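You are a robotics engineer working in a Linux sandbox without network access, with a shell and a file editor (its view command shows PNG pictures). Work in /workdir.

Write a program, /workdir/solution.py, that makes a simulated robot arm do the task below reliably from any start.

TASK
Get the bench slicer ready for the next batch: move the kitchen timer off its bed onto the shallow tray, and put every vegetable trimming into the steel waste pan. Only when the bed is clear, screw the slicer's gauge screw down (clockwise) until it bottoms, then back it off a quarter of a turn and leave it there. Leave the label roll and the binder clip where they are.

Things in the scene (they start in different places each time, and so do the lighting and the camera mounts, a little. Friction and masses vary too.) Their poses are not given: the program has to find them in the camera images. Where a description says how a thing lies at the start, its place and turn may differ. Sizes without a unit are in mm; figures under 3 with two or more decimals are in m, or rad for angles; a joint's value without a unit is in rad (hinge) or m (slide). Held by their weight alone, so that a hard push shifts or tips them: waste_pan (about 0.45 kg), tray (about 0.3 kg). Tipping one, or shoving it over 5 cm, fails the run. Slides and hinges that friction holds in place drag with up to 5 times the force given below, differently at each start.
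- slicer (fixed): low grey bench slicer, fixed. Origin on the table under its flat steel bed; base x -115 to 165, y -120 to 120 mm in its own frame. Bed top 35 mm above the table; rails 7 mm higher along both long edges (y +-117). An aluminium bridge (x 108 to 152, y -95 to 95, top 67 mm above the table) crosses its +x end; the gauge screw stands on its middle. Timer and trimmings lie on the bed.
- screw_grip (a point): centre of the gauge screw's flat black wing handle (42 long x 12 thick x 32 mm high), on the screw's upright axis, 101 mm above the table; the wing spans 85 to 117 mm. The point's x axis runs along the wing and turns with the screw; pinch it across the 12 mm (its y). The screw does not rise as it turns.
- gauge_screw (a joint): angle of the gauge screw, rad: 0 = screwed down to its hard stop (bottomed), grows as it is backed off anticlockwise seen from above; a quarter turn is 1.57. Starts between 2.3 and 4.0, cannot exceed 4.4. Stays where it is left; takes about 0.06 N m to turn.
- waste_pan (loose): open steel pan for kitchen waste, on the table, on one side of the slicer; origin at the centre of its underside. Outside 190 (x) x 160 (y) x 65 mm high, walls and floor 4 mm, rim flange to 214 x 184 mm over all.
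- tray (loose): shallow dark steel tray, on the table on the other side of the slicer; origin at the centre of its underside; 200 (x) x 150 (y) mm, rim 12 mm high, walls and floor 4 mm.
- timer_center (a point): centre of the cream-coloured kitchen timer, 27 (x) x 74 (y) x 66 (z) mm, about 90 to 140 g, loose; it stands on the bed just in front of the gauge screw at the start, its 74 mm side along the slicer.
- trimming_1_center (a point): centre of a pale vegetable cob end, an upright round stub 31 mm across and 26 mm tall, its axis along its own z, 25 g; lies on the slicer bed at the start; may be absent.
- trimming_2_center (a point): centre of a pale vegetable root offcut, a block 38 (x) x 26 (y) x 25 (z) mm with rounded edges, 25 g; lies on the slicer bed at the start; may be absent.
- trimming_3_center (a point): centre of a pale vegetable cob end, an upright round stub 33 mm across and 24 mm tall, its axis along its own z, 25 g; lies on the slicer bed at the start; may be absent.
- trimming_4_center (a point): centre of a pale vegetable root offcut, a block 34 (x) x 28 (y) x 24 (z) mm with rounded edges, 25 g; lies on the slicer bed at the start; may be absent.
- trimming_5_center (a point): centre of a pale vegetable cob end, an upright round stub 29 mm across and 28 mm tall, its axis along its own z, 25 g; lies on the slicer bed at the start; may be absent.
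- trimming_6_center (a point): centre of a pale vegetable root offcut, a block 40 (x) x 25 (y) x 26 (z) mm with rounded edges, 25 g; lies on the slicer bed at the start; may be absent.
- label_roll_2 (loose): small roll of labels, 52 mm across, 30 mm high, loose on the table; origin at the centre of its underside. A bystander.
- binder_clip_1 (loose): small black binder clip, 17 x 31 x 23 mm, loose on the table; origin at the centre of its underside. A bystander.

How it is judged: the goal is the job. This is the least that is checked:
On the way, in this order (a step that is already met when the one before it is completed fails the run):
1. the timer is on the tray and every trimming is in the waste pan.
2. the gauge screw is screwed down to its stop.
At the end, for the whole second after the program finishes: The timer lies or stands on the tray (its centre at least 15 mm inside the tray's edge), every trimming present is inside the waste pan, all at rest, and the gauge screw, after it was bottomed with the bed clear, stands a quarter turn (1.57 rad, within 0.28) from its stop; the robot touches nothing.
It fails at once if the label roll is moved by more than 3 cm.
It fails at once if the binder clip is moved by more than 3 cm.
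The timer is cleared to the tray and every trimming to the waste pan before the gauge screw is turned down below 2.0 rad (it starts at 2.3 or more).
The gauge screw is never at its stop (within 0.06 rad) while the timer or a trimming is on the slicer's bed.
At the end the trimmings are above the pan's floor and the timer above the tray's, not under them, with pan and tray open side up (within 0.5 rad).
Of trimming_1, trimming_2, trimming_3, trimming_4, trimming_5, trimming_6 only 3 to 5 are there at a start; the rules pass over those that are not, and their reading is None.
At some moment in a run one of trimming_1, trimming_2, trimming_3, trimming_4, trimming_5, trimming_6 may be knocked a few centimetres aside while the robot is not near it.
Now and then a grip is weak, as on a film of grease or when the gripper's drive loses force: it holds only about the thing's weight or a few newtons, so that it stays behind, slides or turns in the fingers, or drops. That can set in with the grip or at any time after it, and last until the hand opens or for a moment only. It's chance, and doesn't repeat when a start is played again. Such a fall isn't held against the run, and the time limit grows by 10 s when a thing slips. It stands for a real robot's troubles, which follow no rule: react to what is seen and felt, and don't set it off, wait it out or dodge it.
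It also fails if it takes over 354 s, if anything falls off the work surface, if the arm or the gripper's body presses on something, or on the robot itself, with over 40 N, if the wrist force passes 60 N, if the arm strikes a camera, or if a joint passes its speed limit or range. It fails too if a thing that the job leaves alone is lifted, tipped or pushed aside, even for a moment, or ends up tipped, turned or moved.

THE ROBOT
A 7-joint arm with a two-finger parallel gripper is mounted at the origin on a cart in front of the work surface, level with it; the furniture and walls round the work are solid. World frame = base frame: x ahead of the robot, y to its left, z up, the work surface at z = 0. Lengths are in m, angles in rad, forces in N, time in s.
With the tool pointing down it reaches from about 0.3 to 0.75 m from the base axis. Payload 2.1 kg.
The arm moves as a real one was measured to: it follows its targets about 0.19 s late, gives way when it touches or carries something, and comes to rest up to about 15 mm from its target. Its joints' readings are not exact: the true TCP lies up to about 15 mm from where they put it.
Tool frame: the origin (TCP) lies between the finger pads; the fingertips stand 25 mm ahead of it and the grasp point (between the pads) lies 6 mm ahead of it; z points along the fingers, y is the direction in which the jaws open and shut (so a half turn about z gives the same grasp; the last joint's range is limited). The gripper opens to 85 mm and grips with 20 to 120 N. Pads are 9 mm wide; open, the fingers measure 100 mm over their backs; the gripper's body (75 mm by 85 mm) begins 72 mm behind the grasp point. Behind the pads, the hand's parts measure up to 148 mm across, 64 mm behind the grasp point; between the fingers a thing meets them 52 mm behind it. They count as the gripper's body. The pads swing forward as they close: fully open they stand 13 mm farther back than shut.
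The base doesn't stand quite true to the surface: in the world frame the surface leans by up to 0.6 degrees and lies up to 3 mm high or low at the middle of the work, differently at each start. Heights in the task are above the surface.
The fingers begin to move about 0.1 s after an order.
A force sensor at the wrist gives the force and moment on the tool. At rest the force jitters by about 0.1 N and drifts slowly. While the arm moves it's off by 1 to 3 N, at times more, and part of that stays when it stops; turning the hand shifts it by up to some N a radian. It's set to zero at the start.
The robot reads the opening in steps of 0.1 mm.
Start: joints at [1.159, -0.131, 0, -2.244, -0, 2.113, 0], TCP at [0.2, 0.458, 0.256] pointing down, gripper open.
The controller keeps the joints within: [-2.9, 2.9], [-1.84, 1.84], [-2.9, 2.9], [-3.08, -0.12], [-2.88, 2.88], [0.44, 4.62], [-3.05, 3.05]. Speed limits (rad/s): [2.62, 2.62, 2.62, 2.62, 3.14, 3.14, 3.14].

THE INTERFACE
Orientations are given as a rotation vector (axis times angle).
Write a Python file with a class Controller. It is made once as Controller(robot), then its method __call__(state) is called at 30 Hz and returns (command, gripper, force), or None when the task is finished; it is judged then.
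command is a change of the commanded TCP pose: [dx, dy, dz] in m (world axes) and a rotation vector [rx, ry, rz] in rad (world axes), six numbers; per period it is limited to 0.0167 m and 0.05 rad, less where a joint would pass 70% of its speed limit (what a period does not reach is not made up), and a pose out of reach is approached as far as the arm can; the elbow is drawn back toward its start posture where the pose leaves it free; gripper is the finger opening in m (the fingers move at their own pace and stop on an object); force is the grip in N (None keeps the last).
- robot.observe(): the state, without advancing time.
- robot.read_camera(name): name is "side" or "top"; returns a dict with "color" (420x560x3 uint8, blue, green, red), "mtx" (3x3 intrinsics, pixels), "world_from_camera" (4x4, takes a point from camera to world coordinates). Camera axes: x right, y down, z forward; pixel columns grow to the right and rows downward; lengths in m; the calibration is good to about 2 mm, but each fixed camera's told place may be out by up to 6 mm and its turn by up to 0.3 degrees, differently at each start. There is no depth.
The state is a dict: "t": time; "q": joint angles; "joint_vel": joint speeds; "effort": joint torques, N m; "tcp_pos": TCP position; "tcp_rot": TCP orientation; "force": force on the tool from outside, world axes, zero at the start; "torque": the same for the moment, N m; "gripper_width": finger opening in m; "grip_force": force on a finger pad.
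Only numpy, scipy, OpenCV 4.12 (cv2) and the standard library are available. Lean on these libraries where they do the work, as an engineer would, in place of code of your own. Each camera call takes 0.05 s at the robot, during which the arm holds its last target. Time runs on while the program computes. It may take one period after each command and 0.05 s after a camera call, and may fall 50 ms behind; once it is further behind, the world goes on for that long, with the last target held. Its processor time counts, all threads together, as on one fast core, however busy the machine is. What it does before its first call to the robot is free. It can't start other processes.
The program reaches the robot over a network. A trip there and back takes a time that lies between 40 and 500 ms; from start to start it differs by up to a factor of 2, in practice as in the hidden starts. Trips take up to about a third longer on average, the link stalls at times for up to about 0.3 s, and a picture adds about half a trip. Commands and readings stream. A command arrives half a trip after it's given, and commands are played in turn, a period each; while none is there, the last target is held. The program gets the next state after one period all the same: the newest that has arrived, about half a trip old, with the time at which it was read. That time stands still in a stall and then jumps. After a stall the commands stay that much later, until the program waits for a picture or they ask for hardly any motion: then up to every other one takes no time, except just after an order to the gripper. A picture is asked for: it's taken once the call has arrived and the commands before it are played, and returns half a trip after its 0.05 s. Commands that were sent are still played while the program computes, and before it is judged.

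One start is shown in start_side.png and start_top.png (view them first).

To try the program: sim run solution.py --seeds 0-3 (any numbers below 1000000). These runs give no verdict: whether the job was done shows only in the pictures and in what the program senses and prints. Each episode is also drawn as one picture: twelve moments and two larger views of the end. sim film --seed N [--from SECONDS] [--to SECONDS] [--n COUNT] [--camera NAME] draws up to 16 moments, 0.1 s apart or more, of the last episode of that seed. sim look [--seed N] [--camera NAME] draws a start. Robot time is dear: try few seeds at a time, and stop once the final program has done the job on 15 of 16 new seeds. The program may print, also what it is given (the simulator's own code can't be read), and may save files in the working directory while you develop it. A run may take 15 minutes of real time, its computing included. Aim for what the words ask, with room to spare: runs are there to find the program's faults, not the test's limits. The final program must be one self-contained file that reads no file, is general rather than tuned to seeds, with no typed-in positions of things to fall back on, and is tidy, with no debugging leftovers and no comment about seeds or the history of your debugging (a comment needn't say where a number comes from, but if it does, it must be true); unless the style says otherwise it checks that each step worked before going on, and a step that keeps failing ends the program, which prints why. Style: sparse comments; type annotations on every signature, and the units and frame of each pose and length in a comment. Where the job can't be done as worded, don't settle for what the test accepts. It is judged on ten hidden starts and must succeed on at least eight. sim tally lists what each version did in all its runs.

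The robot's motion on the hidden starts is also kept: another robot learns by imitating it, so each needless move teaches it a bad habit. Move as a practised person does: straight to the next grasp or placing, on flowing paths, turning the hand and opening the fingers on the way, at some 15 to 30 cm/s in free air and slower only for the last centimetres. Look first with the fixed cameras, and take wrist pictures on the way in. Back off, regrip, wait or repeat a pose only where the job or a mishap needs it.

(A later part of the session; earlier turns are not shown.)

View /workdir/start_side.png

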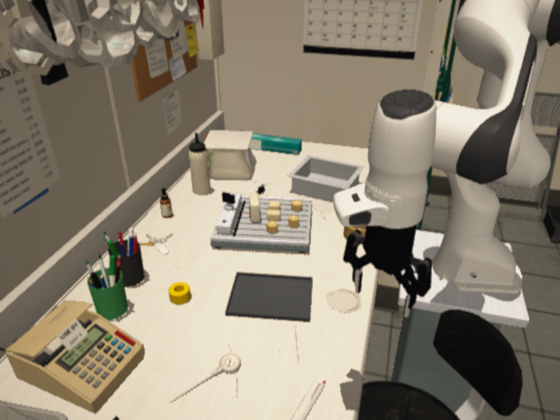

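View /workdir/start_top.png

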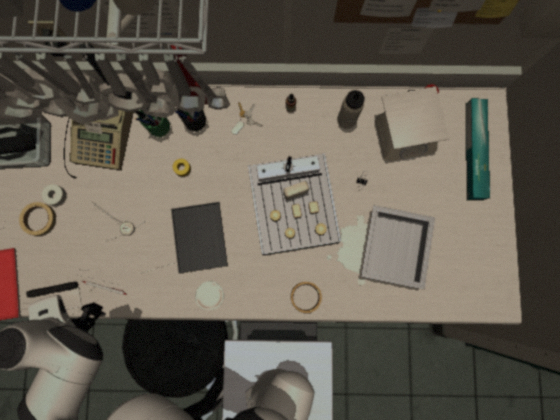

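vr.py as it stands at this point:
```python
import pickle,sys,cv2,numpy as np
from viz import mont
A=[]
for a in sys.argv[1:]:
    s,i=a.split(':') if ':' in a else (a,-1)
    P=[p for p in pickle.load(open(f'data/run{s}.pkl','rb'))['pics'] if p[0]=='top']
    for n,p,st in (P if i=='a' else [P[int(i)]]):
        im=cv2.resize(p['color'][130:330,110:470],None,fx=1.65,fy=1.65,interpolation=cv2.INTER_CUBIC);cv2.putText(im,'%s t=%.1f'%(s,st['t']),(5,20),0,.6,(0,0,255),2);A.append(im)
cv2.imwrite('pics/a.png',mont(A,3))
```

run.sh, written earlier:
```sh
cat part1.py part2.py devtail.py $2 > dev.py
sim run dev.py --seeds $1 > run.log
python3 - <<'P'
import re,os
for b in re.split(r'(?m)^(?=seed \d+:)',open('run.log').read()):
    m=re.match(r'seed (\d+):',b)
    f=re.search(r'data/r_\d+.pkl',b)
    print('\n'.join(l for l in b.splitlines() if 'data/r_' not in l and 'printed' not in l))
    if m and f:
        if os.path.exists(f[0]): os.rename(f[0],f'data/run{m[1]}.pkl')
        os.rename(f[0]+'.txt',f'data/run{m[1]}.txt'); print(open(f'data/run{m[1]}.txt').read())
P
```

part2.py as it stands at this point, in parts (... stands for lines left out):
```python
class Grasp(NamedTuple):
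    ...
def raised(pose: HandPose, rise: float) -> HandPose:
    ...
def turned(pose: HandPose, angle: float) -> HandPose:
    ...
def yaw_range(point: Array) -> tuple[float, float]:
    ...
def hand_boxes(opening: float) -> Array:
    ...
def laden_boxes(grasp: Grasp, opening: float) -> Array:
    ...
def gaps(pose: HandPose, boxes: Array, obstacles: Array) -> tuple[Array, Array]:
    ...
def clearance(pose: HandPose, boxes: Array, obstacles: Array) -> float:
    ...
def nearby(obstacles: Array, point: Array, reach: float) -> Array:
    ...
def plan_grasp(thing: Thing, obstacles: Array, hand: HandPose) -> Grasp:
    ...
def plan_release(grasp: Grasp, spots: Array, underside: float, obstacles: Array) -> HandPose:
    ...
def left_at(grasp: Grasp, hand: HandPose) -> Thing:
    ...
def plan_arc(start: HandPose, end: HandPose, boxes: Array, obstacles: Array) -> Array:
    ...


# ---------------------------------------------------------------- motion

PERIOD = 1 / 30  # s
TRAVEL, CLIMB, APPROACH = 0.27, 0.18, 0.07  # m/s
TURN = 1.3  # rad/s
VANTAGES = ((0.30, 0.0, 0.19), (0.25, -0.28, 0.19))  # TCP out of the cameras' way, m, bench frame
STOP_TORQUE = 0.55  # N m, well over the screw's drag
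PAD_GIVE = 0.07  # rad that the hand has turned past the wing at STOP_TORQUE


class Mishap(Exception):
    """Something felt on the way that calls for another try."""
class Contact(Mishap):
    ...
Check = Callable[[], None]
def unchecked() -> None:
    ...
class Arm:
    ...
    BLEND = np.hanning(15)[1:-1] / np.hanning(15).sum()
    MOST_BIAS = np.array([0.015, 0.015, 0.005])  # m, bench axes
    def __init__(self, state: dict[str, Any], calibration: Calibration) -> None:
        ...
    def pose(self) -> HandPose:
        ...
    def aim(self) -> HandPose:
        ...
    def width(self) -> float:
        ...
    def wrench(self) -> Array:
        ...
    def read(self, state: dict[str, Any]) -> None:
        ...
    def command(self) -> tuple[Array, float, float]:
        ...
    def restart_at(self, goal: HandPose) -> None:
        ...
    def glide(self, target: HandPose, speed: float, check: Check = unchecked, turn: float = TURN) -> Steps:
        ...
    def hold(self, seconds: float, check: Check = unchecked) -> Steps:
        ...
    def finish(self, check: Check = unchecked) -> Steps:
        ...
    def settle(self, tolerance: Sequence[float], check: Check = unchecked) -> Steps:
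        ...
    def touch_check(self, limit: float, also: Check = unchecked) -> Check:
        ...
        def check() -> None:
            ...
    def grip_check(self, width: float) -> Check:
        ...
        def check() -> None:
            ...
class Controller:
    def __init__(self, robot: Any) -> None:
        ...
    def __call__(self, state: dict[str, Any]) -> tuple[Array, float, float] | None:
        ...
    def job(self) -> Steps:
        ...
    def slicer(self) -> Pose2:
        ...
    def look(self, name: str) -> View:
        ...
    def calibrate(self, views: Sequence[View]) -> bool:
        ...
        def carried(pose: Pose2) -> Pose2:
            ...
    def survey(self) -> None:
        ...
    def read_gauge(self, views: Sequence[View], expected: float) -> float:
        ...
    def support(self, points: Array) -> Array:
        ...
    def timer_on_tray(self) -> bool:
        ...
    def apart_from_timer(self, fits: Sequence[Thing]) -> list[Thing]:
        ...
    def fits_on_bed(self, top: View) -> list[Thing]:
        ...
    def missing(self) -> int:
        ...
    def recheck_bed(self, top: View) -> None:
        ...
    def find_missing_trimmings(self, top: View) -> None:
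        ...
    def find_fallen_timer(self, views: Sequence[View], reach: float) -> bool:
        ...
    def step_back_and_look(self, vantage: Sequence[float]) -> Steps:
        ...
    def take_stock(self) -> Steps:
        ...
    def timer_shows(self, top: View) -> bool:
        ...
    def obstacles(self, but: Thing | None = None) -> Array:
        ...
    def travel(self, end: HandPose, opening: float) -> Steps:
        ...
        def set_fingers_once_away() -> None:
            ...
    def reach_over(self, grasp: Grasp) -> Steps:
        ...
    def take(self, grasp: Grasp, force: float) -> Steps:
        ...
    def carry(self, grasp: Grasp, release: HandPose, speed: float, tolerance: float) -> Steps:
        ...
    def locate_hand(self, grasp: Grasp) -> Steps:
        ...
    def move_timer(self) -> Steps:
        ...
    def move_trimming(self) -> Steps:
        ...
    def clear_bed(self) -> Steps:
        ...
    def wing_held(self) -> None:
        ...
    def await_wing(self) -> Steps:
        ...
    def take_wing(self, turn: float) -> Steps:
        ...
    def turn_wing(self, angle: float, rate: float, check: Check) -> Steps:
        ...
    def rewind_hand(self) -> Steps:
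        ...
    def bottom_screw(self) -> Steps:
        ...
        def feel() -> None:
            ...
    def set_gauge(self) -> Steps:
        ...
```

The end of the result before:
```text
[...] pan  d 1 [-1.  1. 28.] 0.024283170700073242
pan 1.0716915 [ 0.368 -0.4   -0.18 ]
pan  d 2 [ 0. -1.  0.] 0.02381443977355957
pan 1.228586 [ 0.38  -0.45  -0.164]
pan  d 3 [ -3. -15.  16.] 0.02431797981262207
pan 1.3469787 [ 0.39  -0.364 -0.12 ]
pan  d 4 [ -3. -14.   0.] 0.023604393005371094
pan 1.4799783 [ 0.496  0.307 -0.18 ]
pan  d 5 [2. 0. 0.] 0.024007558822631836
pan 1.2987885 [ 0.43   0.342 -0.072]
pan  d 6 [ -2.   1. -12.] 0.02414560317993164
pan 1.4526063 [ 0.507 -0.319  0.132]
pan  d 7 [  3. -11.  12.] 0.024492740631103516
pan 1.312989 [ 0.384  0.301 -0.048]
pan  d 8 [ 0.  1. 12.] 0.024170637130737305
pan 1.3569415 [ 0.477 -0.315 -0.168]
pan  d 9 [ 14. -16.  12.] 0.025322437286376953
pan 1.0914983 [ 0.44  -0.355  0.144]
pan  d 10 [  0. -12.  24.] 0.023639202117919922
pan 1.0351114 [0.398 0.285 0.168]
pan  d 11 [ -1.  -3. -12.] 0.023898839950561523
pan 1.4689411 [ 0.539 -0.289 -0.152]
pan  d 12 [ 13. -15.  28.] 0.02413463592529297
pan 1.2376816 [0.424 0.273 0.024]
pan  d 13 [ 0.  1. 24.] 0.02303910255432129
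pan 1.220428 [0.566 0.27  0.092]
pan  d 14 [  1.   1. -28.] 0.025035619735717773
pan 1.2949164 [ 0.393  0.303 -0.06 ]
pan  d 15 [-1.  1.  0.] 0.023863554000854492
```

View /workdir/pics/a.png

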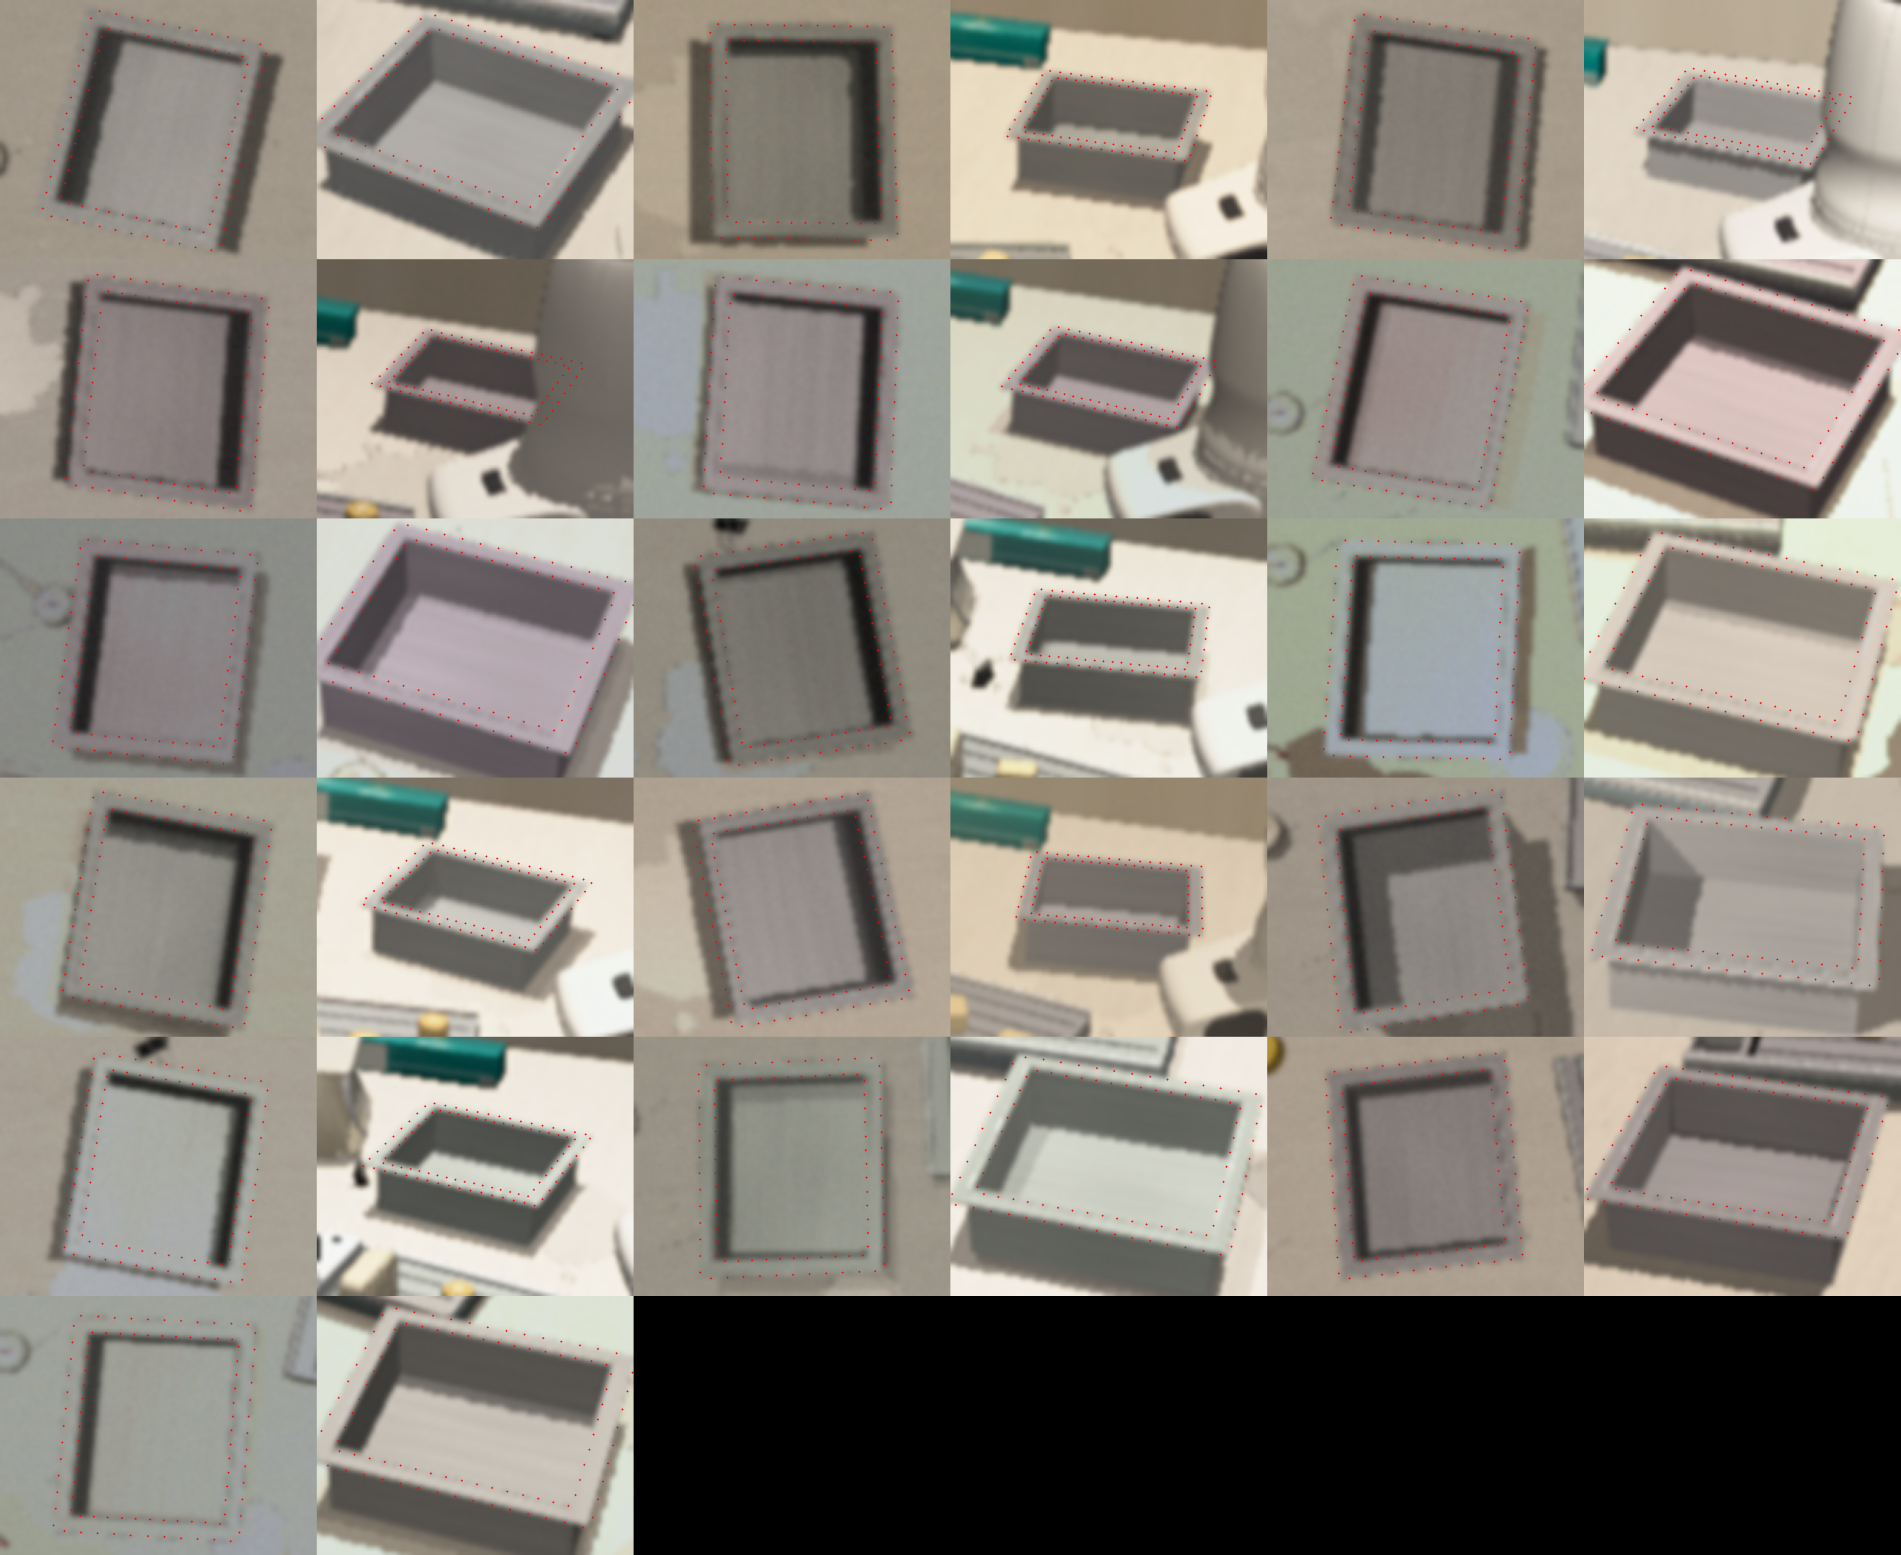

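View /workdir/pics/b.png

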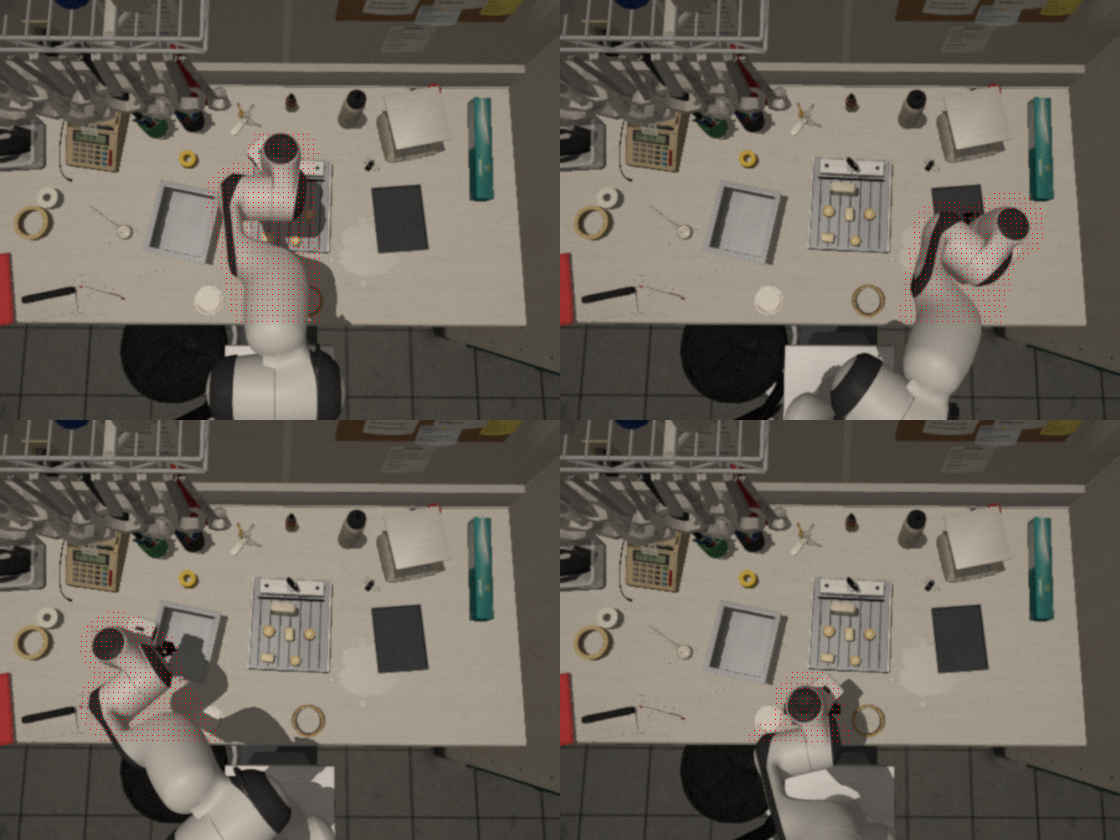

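```bash
cd /workdir; sed -i 's/VANTAGES = ((0.30,/VANTAGES = ((0.28,/' part2.py; cat > flt.sh <<'E'
grep -vE "\] (settle|hand|rim|calib|pan|wing|SCREW|timer on)|drawn|^$" | sed -E 's/Thing\(shape=Shape\(size=//g; s/, is_round=//g; s/np.float64//g; s/pose=array//g; s/(score=-?[0-9]\.[0-9]{2})[0-9]+/\1/g; s/peaks.*\{/{/'
E
bash run.sh 7-10 inj1.py | bash flt.sh; python3 vr.py 7:2 7:4 7 8:2 8:4 8 9:2 9:4 9 10:2 10:4 10
```

View /workdir/pics/a.png

```text
seed 7: ran (53.74 s, 1.52 s of it while the program computed)
  {'wrist_N': 14.62, 'joint_speed': 0.61}
0.47 [0] trim [(0.75, 0), (0.74, 0), (0.61, 1), (0.61, 2), (0.24, 2), (0.21, 2)]
0.47 [0] trim [(0.75, 0), (0.74, 0), (0.61, 1), (0.61, 2)]
0.47 [0] survey 4 0.387 3.232 11
4.74 [87] grasp [0.593 0.031 0.107 1.691 0.   ] 0.027 0.049 0.013
7.53 [169] INJECT timer 0.150
8.32 [193] release 0.019 0.027 20.168 [-1.115  0.974  7.676  0.081  0.16   0.001] [-2.474  1.363 28.903 10.77  -6.388]
8.77 [197] trim [(0.74, 0), (0.74, 0), (0.61, 1), (0.6, 2)]
8.77 [197] grasp [0.452 0.022 0.08  1.691 0.   ] 0.031 0.061 0.014
12.62 [310] INJECT trim 0.141
13.67 [341] PRINT Looking again: the fingers are empty
16.69 [408] trim [(0.74, 0), (0.61, 1), (0.61, 2)]
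16.69 [408] trim []
16.69 [408] trim [(0.81, 0), (0.43, 2), (0.43, 2), (0.42, 2)]
16.69 [408] stock (0.074, 0.027, 0.066)False), ([0.49 , 0.291, 1.7  ]), base=0.004, score=0.38) 0 [(0.031, 0.031, 0.026)True), ([0.476, 0.108, 0.   ]), base=(0.035), score=0.73), (0.038, 0.025, 0.025)False), ([ 0.529, -0.015,  0.202]), base=(0.035), score=0.61), (0.033, 0.027, 0.024)False), ([0.519, 0.078, 1.137]), base=(0.035), score=0.61), (0.031, 0.031, 0.026)True), ([ 0.517, -0.215,  0.   ]), base=(0.0), score=0.81)]
16.69 [408] grasp [0.476 0.108 0.08  1.953 0.   ] 0.031 0.061 0.014
22.24 [555] release 0.021 0.031 34.223 [-0.176  0.016 -0.849 -0.117 -0.057  0.004] [ -5.227   3.351   6.865  -2.503 -13.687]
22.66 [559] trim [(0.81, 0), (0.62, 1), (0.6, 2)]
22.66 [559] grasp [0.519 0.078 0.08  1.107 0.   ] 0.027 0.057 0.013
28.58 [735] release 0.026 0.027 40.608 [-0.504  0.477 -0.966 -0.068 -0.06   0.002] [-3.497  4.862 11.259 -0.294 -4.288]
29.03 [739] trim [(0.81, 0), (0.61, 1)]
29.03 [739] grasp [ 0.516 -0.199  0.041  1.607  0.55 ] 0.031 0.061 0.012
33.84 [883] release 0.024 0.031 39.314 [-1.032  1.329  4.977  0.21   0.281 -0.022] [-2.487  2.407  8.5    2.724 -1.786]
34.25 [887] trim [(0.61, 1)]
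34.25 [887] grasp [ 0.529 -0.015  0.079  1.773  0.   ] 0.038 0.068 0.012
39.45 [1043] release 0.038 0.038 40.855 [-0.225  0.2   -0.542 -0.098 -0.07   0.002] [ -4.901   1.201   9.364  -3.53  -20.677]
39.89 [1047] trim []
52.07 [1412] stop -0.083
52.07 [1412] EXC Traceback (most recent call last):
  File "/workdir/dev.py", line 1284, in __call__
    try: out=super().__call__(st)
             ~~~~~~~~~~~~~~~~^^^^
  File "/workdir/dev.py", line 859, in __call__
    next(self.steps)
    ~~~~^^^^^^^^^^^^
  File "/workdir/dev.py", line 870, in job
    yield from self.set_gauge()
  File "/workdir/dev.py", line 1248, in set_gauge
    yield from self.turn_wing(target - self.gauge, TURN, self.wing_held)
  File "/workdir/dev.py", line 1199, in turn_wing
    yield from arm.glide(turned(arm.aim, angle), TRAVEL, check, rate)
                         ~~~~~~^^^^^^^^^^^^^^^^
  File "/workdir/dev.py", line 601, in turned
    return pose + [0, 0, 0, angle, 0]
           ~~~~~^~~~~~~~~~~~~~~~~~~~~
ValueError: operands could not be broadcast together with shapes (4,) (5,) 
seed 8: ran (53.2 s, 3.55 s of it while the program computed)
  {'wrist_N': 11.01, 'joint_speed': 0.43}
0.68 [0] trim [(0.79, 0), (0.79, 0), (0.69, 1), (0.3, 2), (0.24, 2), (0.09, 1)]
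0.68 [0] trim [(0.79, 0), (0.79, 0), (0.69, 1), (0.09, 1)]
0.68 [0] survey 3 0.511 3.052 13
5.15 [83] grasp [0.572 0.068 0.107 1.601 0.   ] 0.027 0.057 0.013
7.97 [166] INJECT timer 0.108
8.86 [193] PRINT Looking again: the fingers are empty
11.73 [254] trim [(0.79, 0), (0.79, 0), (0.69, 1), (0.09, 1)]
11.73 [254] fallen [(0.066, 0.027, 0.074)False), ([ 0.499, -0.182,  1.017]), base=0.0, score=0.32), (0.066, 0.027, 0.074)False), ([ 0.499, -0.182,  1.017]), base=0.0, score=0.52)]
11.73 [254] trim [(0.79, 0), (0.79, 0), (0.69, 1), (0.09, 1)]
11.73 [254] stock (0.066, 0.027, 0.074)False), ([ 0.499, -0.182,  1.017]), base=0.0, score=0.52) 0 [(0.031, 0.031, 0.026)True), ([0.438, 0.093, 0.   ]), base=(0.035), score=0.78), (0.031, 0.031, 0.026)True), ([0.501, 0.088, 0.   ]), base=(0.035), score=0.78), (0.038, 0.025, 0.025)False), ([0.471, 0.018, 0.725]), base=(0.035), score=0.68)]
11.73 [254] grasp [ 0.499 -0.182  0.08   1.017  0.   ] 0.027 0.057 0.013
19.21 [421] release 0.025 0.027 51.000 [-0.941  0.14   2.396 -0.018  0.186  0.019] [-2.437  1.893  5.304 -8.675  6.304]
19.85 [425] trim [(0.79, 0), (0.77, 0), (0.69, 1), (0.12, 2), (0.11, 1)]
19.85 [425] grasp [0.471 0.019 0.081 0.695 0.   ] 0.025 0.055 0.014
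24.69 [567] INJECT trim 0.157
25.58 [594] PRINT Looking again: the fingers are empty
28.46 [653] trim [(0.79, 0), (0.77, 0), (0.09, 2)]
28.46 [653] trim [(0.68, 1), (0.12, 2), (0.03, 2)]
28.46 [653] trim [(0.68, 1)]
28.46 [653] stock (0.066, 0.027, 0.074)False), ([ 0.425, -0.447,  1.008]), base=0.004, score=0.52) 1 [(0.031, 0.031, 0.026)True), ([0.501, 0.088, 0.   ]), base=(0.035), score=0.78), (0.031, 0.031, 0.026)True), ([0.444, 0.133, 0.   ]), base=(0.035), score=0.77)]
28.46 [653] grasp [0.501 0.088 0.08  0.434 0.   ] 0.031 0.061 0.014
33.77 [792] release 0.029 0.031 39.005 [-0.193  0.187 -0.932  0.042 -0.077 -0.   ] [-2.039  0.687  8.898  1.697 21.187]
34.32 [796] trim [(0.77, 0), (0.09, 1)]
34.32 [796] grasp [ 0.444  0.133  0.08  -0.066  0.   ] 0.031 0.061 0.013
38.73 [927] release 0.026 0.031 38.901 [-0.055  0.452 -0.763  0.062 -0.064 -0.01 ] [-1.021  1.463 10.064  1.231 17.524]
39.26 [931] trim [(0.09, 1)]
51.54 [1300] stop -0.120
51.54 [1300] EXC Traceback (most recent call last):
  File "/workdir/dev.py", line 1284, in __call__
    try: out=super().__call__(st)
             ~~~~~~~~~~~~~~~~^^^^
  File "/workdir/dev.py", line 859, in __call__
    next(self.steps)
    ~~~~^^^^^^^^^^^^
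  File "/workdir/dev.py", line 870, in job
    yield from self.set_gauge()
  File "/workdir/dev.py", line 1248, in set_gauge
    yield from self.turn_wing(target - self.gauge, TURN, self.wing_held)
  File "/workdir/dev.py", line 1199, in turn_wing
    yield from arm.glide(turned(arm.aim, angle), TRAVEL, check, rate)
                         ~~~~~~^^^^^^^^^^^^^^^^
  File "/workdir/dev.py", line 601, in turned
    return pose + [0, 0, 0, angle, 0]
           ~~~~~^~~~~~~~~~~~~~~~~~~~~
ValueError: operands could not be broadcast together with shapes (4,) (5,) 
seed 9: ran (55.84 s, 3.3 s of it while the program computed)
  {'wrist_N': 10.66, 'joint_speed': 0.42}
0.44 [0] trim [(0.74, 0), (0.73, 0), (0.57, 2), (0.26, 2), (0.23, 2)]
0.44 [0] trim [(0.74, 0), (0.73, 0), (0.57, 2)]
0.44 [0] survey 3 0.423 3.463 11
4.33 [80] grasp [0.553 0.075 0.107 2.064 0.   ] 0.027 0.057 0.014
6.85 [154] INJECT timer 0.167
7.68 [179] PRINT Looking again: the fingers are empty
10.25 [240] trim [(0.74, 0), (0.73, 0), (0.57, 2)]
10.25 [240] fallen [(0.074, 0.066, 0.027)False), ([0.455, 0.237, 2.064]), base=0.0, score=0.23), (0.074, 0.066, 0.027)False), ([0.454, 0.239, 2.004]), base=0.0, score=0.21)]
10.25 [240] trim [(0.74, 0), (0.73, 0), (0.57, 2)]
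10.25 [240] stock (0.074, 0.066, 0.027)False), ([0.455, 0.237, 2.064]), base=0.0, score=0.23) 0 [(0.031, 0.031, 0.026)True), ([ 0.457, -0.044,  0.   ]), base=(0.035), score=0.74), (0.031, 0.031, 0.026)True), ([0.515, 0.007, 0.   ]), base=(0.035), score=0.73), (0.033, 0.027, 0.024)False), ([0.447, 0.021, 0.03 ]), base=(0.035), score=0.56)]
10.25 [240] grasp [0.455 0.237 0.039 2.064 0.   ] 0.066 0.085 0.012
17.25 [391] release 0.064 0.066 56.149 [-0.301 -0.025 -0.469 -0.062 -0.063 -0.   ] [-0.305  4.472  4.157 16.47  -9.559]
17.70 [395] trim [(0.74, 0), (0.73, 0), (0.57, 2)]
17.70 [395] grasp [ 0.457 -0.045  0.08   2.064  0.   ] 0.031 0.061 0.014
22.39 [534] INJECT trim 0.153
23.30 [561] PRINT Looking again: the fingers are empty
26.06 [624] trim [(0.73, 0), (0.56, 2)]
26.06 [624] trim []
26.06 [624] trim [(0.74, 0), (0.4, 1), (0.23, 1)]
26.06 [624] stock (0.074, 0.066, 0.027)False), ([0.358, 0.347, 2.081]), base=0.004, score=0.23) 0 [(0.031, 0.031, 0.026)True), ([0.515, 0.007, 0.   ]), base=(0.035), score=0.73), (0.033, 0.027, 0.024)False), ([0.447, 0.021, 0.03 ]), base=(0.035), score=0.56), (0.031, 0.031, 0.026)True), ([ 0.493, -0.117,  0.   ]), base=(0.0), score=0.73)]
26.06 [624] grasp [0.515 0.007 0.08  2.064 0.   ] 0.031 0.061 0.014
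31.02 [757] release 0.027 0.031 36.547 [ 0.262 -0.195 -0.932 -0.116 -0.061 -0.005] [ -3.489   4.533   4.245   8.081 -22.989]
31.45 [761] trim [(0.74, 0), (0.57, 2)]
31.45 [761] grasp [0.447 0.021 0.08  1.601 0.   ] 0.033 0.063 0.013
36.98 [927] release 0.032 0.033 40.708 [ 0.197 -0.067 -0.472 -0.061 -0.06  -0.002] [-3.189  5.473 11.538 11.503 -8.599]
37.50 [931] trim [(0.74, 0)]
37.50 [931] grasp [ 0.493 -0.134  0.041  1.601 -0.55 ] 0.031 0.061 0.011
42.12 [1069] release 0.026 0.031 40.039 [-0.269  0.117 -0.851 -0.117 -0.018 -0.004] [  2.423   7.153   8.242  18.408 -38.207]
42.52 [1073] trim []
54.38 [1429] stop -0.081
54.38 [1429] EXC Traceback (most recent call last):
  File "/workdir/dev.py", line 1284, in __call__
    try: out=super().__call__(st)
             ~~~~~~~~~~~~~~~~^^^^
  File "/workdir/dev.py", line 859, in __call__
    next(self.steps)
    ~~~~^^^^^^^^^^^^
  File "/workdir/dev.py", line 870, in job
    yield from self.set_gauge()
  File "/workdir/dev.py", line 1248, in set_gauge
    yield from self.turn_wing(target - self.gauge, TURN, self.wing_held)
  File "/workdir/dev.py", line 1199, in turn_wing
    yield from arm.glide(turned(arm.aim, angle), TRAVEL, check, rate)
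                         ~~~~~~^^^^^^^^^^^^^^^^
  File "/workdir/dev.py", line 601, in turned
    return pose + [0, 0, 0, angle, 0]
           ~~~~~^~~~~~~~~~~~~~~~~~~~~
ValueError: operands could not be broadcast together with shapes (4,) (5,) 
seed 10: ran (62.02 s, 3.52 s of it while the program computed)
  {'wrist_N': 8.11, 'joint_speed': 0.46}
4 run
0.62 [0] trim [(0.75, 0), (0.67, 1), (0.67, 1), (0.67, 2), (0.3, 2), (0.28, 2)]
0.62 [0] trim [(0.75, 0), (0.67, 1), (0.67, 1), (0.67, 2)]
0.62 [0] survey 4 0.488 2.850 13
5.33 [90] grasp [0.603 0.008 0.107 1.167 0.   ] 0.027 0.057 0.014
8.42 [181] INJECT timer 0.183
9.39 [211] PRINT Looking again: the fingers are empty
12.43 [276] trim [(0.76, 0), (0.67, 1), (0.67, 2), (0.67, 1)]
12.43 [276] fallen [(0.066, 0.027, 0.074)False), ([0.501, 0.232, 0.845]), base=0.0, score=0.20), (0.066, 0.027, 0.074)False), ([0.502, 0.233, 0.785]), base=0.0, score=0.36)]
12.43 [276] trim [(0.76, 0), (0.67, 1), (0.67, 2), (0.67, 1)]
12.43 [276] stock (0.066, 0.027, 0.074)False), ([0.502, 0.233, 0.785]), base=0.0, score=0.36) 0 [(0.031, 0.031, 0.026)True), ([0.548, 0.035, 0.   ]), base=(0.035), score=0.75), (0.038, 0.025, 0.025)False), ([0.49 , 0.044, 2.94 ]), base=(0.035), score=0.67), (0.033, 0.027, 0.024)False), ([ 0.476, -0.015,  2.94 ]), base=(0.035), score=0.66), (0.038, 0.025, 0.025)False), ([ 0.551, -0.056,  1.893]), base=(0.035), score=0.66)]
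12.43 [276] grasp [0.502 0.233 0.08  0.785 0.   ] 0.027 0.057 0.014
18.86 [408] release 0.025 0.027 49.248 [-0.02   0.002 -2.075  0.006 -0.055 -0.002] [-4.713 -1.198  4.285 11.986 20.943]
19.38 [412] trim [(0.75, 0), (0.67, 1), (0.64, 2), (0.64, 1), (0.19, 1)]
19.38 [412] grasp [0.548 0.035 0.08  0.524 0.   ] 0.031 0.061 0.014
23.61 [536] INJECT trim 0.112
24.49 [562] PRINT Looking again: the fingers are empty
27.61 [629] trim [(0.67, 1), (0.64, 1), (0.64, 2)]
27.61 [629] trim []
27.61 [629] trim [(0.81, 0)]
27.61 [629] stock (0.066, 0.027, 0.074)False), ([0.462, 0.338, 0.797]), base=0.004, score=0.36) 0 [(0.038, 0.025, 0.025)False), ([0.49 , 0.044, 2.94 ]), base=(0.035), score=0.66), (0.038, 0.025, 0.025)False), ([ 0.551, -0.056,  1.863]), base=(0.035), score=0.64), (0.033, 0.027, 0.024)False), ([ 0.518, -0.023,  2.85 ]), base=(0.035), score=0.63), (0.031, 0.031, 0.026)True), ([ 0.543, -0.229,  0.   ]), base=(0.0), score=0.81)]
27.61 [629] grasp [ 0.49   0.044  0.081 -0.202  0.   ] 0.025 0.055 0.013
33.19 [781] release 0.024 0.025 40.852 [-0.257  0.13  -0.848  0.022 -0.079  0.007] [-3.244  4.888 10.957  3.717 28.52 ]
33.80 [785] trim [(0.81, 0), (0.64, 2), (0.64, 1), (0.2, 1)]
33.80 [785] grasp [ 0.518 -0.023  0.08  -0.292  0.   ] 0.027 0.057 0.014
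39.41 [951] release 0.026 0.027 41.003 [ 0.265 -0.224 -1.28  -0.007 -0.055 -0.002] [-4.849  3.21  11.957  1.239 25.821]
39.92 [955] trim [(0.81, 0), (0.67, 1)]
39.92 [955] grasp [ 0.552 -0.061  0.081 -1.137  0.   ] 0.025 0.055 0.013
45.21 [1111] release 0.023 0.025 41.490 [ 0.103  0.151 -0.981  0.023 -0.141  0.005] [ 0.813  0.301  8.395  3.933 10.527]
45.73 [1115] trim [(0.81, 0)]
45.73 [1115] grasp [ 0.543 -0.229  0.045 -1.661  0.   ] 0.031 0.061 0.012
50.28 [1252] release 0.026 0.031 39.384 [ 0.233 -0.036 -0.705 -0.021 -0.147 -0.004] [ 1.412 -1.243 10.928 -2.162  4.014]
50.91 [1256] trim []
60.45 [1543] stop -0.105
60.45 [1543] EXC Traceback (most recent call last):
  File "/workdir/dev.py", line 1284, in __call__
    try: out=super().__call__(st)
             ~~~~~~~~~~~~~~~~^^^^
  File "/workdir/dev.py", line 859, in __call__
    next(self.steps)
    ~~~~^^^^^^^^^^^^
  File "/workdir/dev.py", line 870, in job
    yield from self.set_gauge()
  File "/workdir/dev.py", line 1248, in set_gauge
    yield from self.turn_wing(target - self.gauge, TURN, self.wing_held)
  File "/workdir/dev.py", line 1199, in turn_wing
    yield from arm.glide(turned(arm.aim, angle), TRAVEL, check, rate)
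                         ~~~~~~^^^^^^^^^^^^^^^^
  File "/workdir/dev.py", line 601, in turned
    return pose + [0, 0, 0, angle, 0]
           ~~~~~^~~~~~~~~~~~~~~~~~~~~
ValueError: operands could not be broadcast together with shapes (4,) (5,)
```

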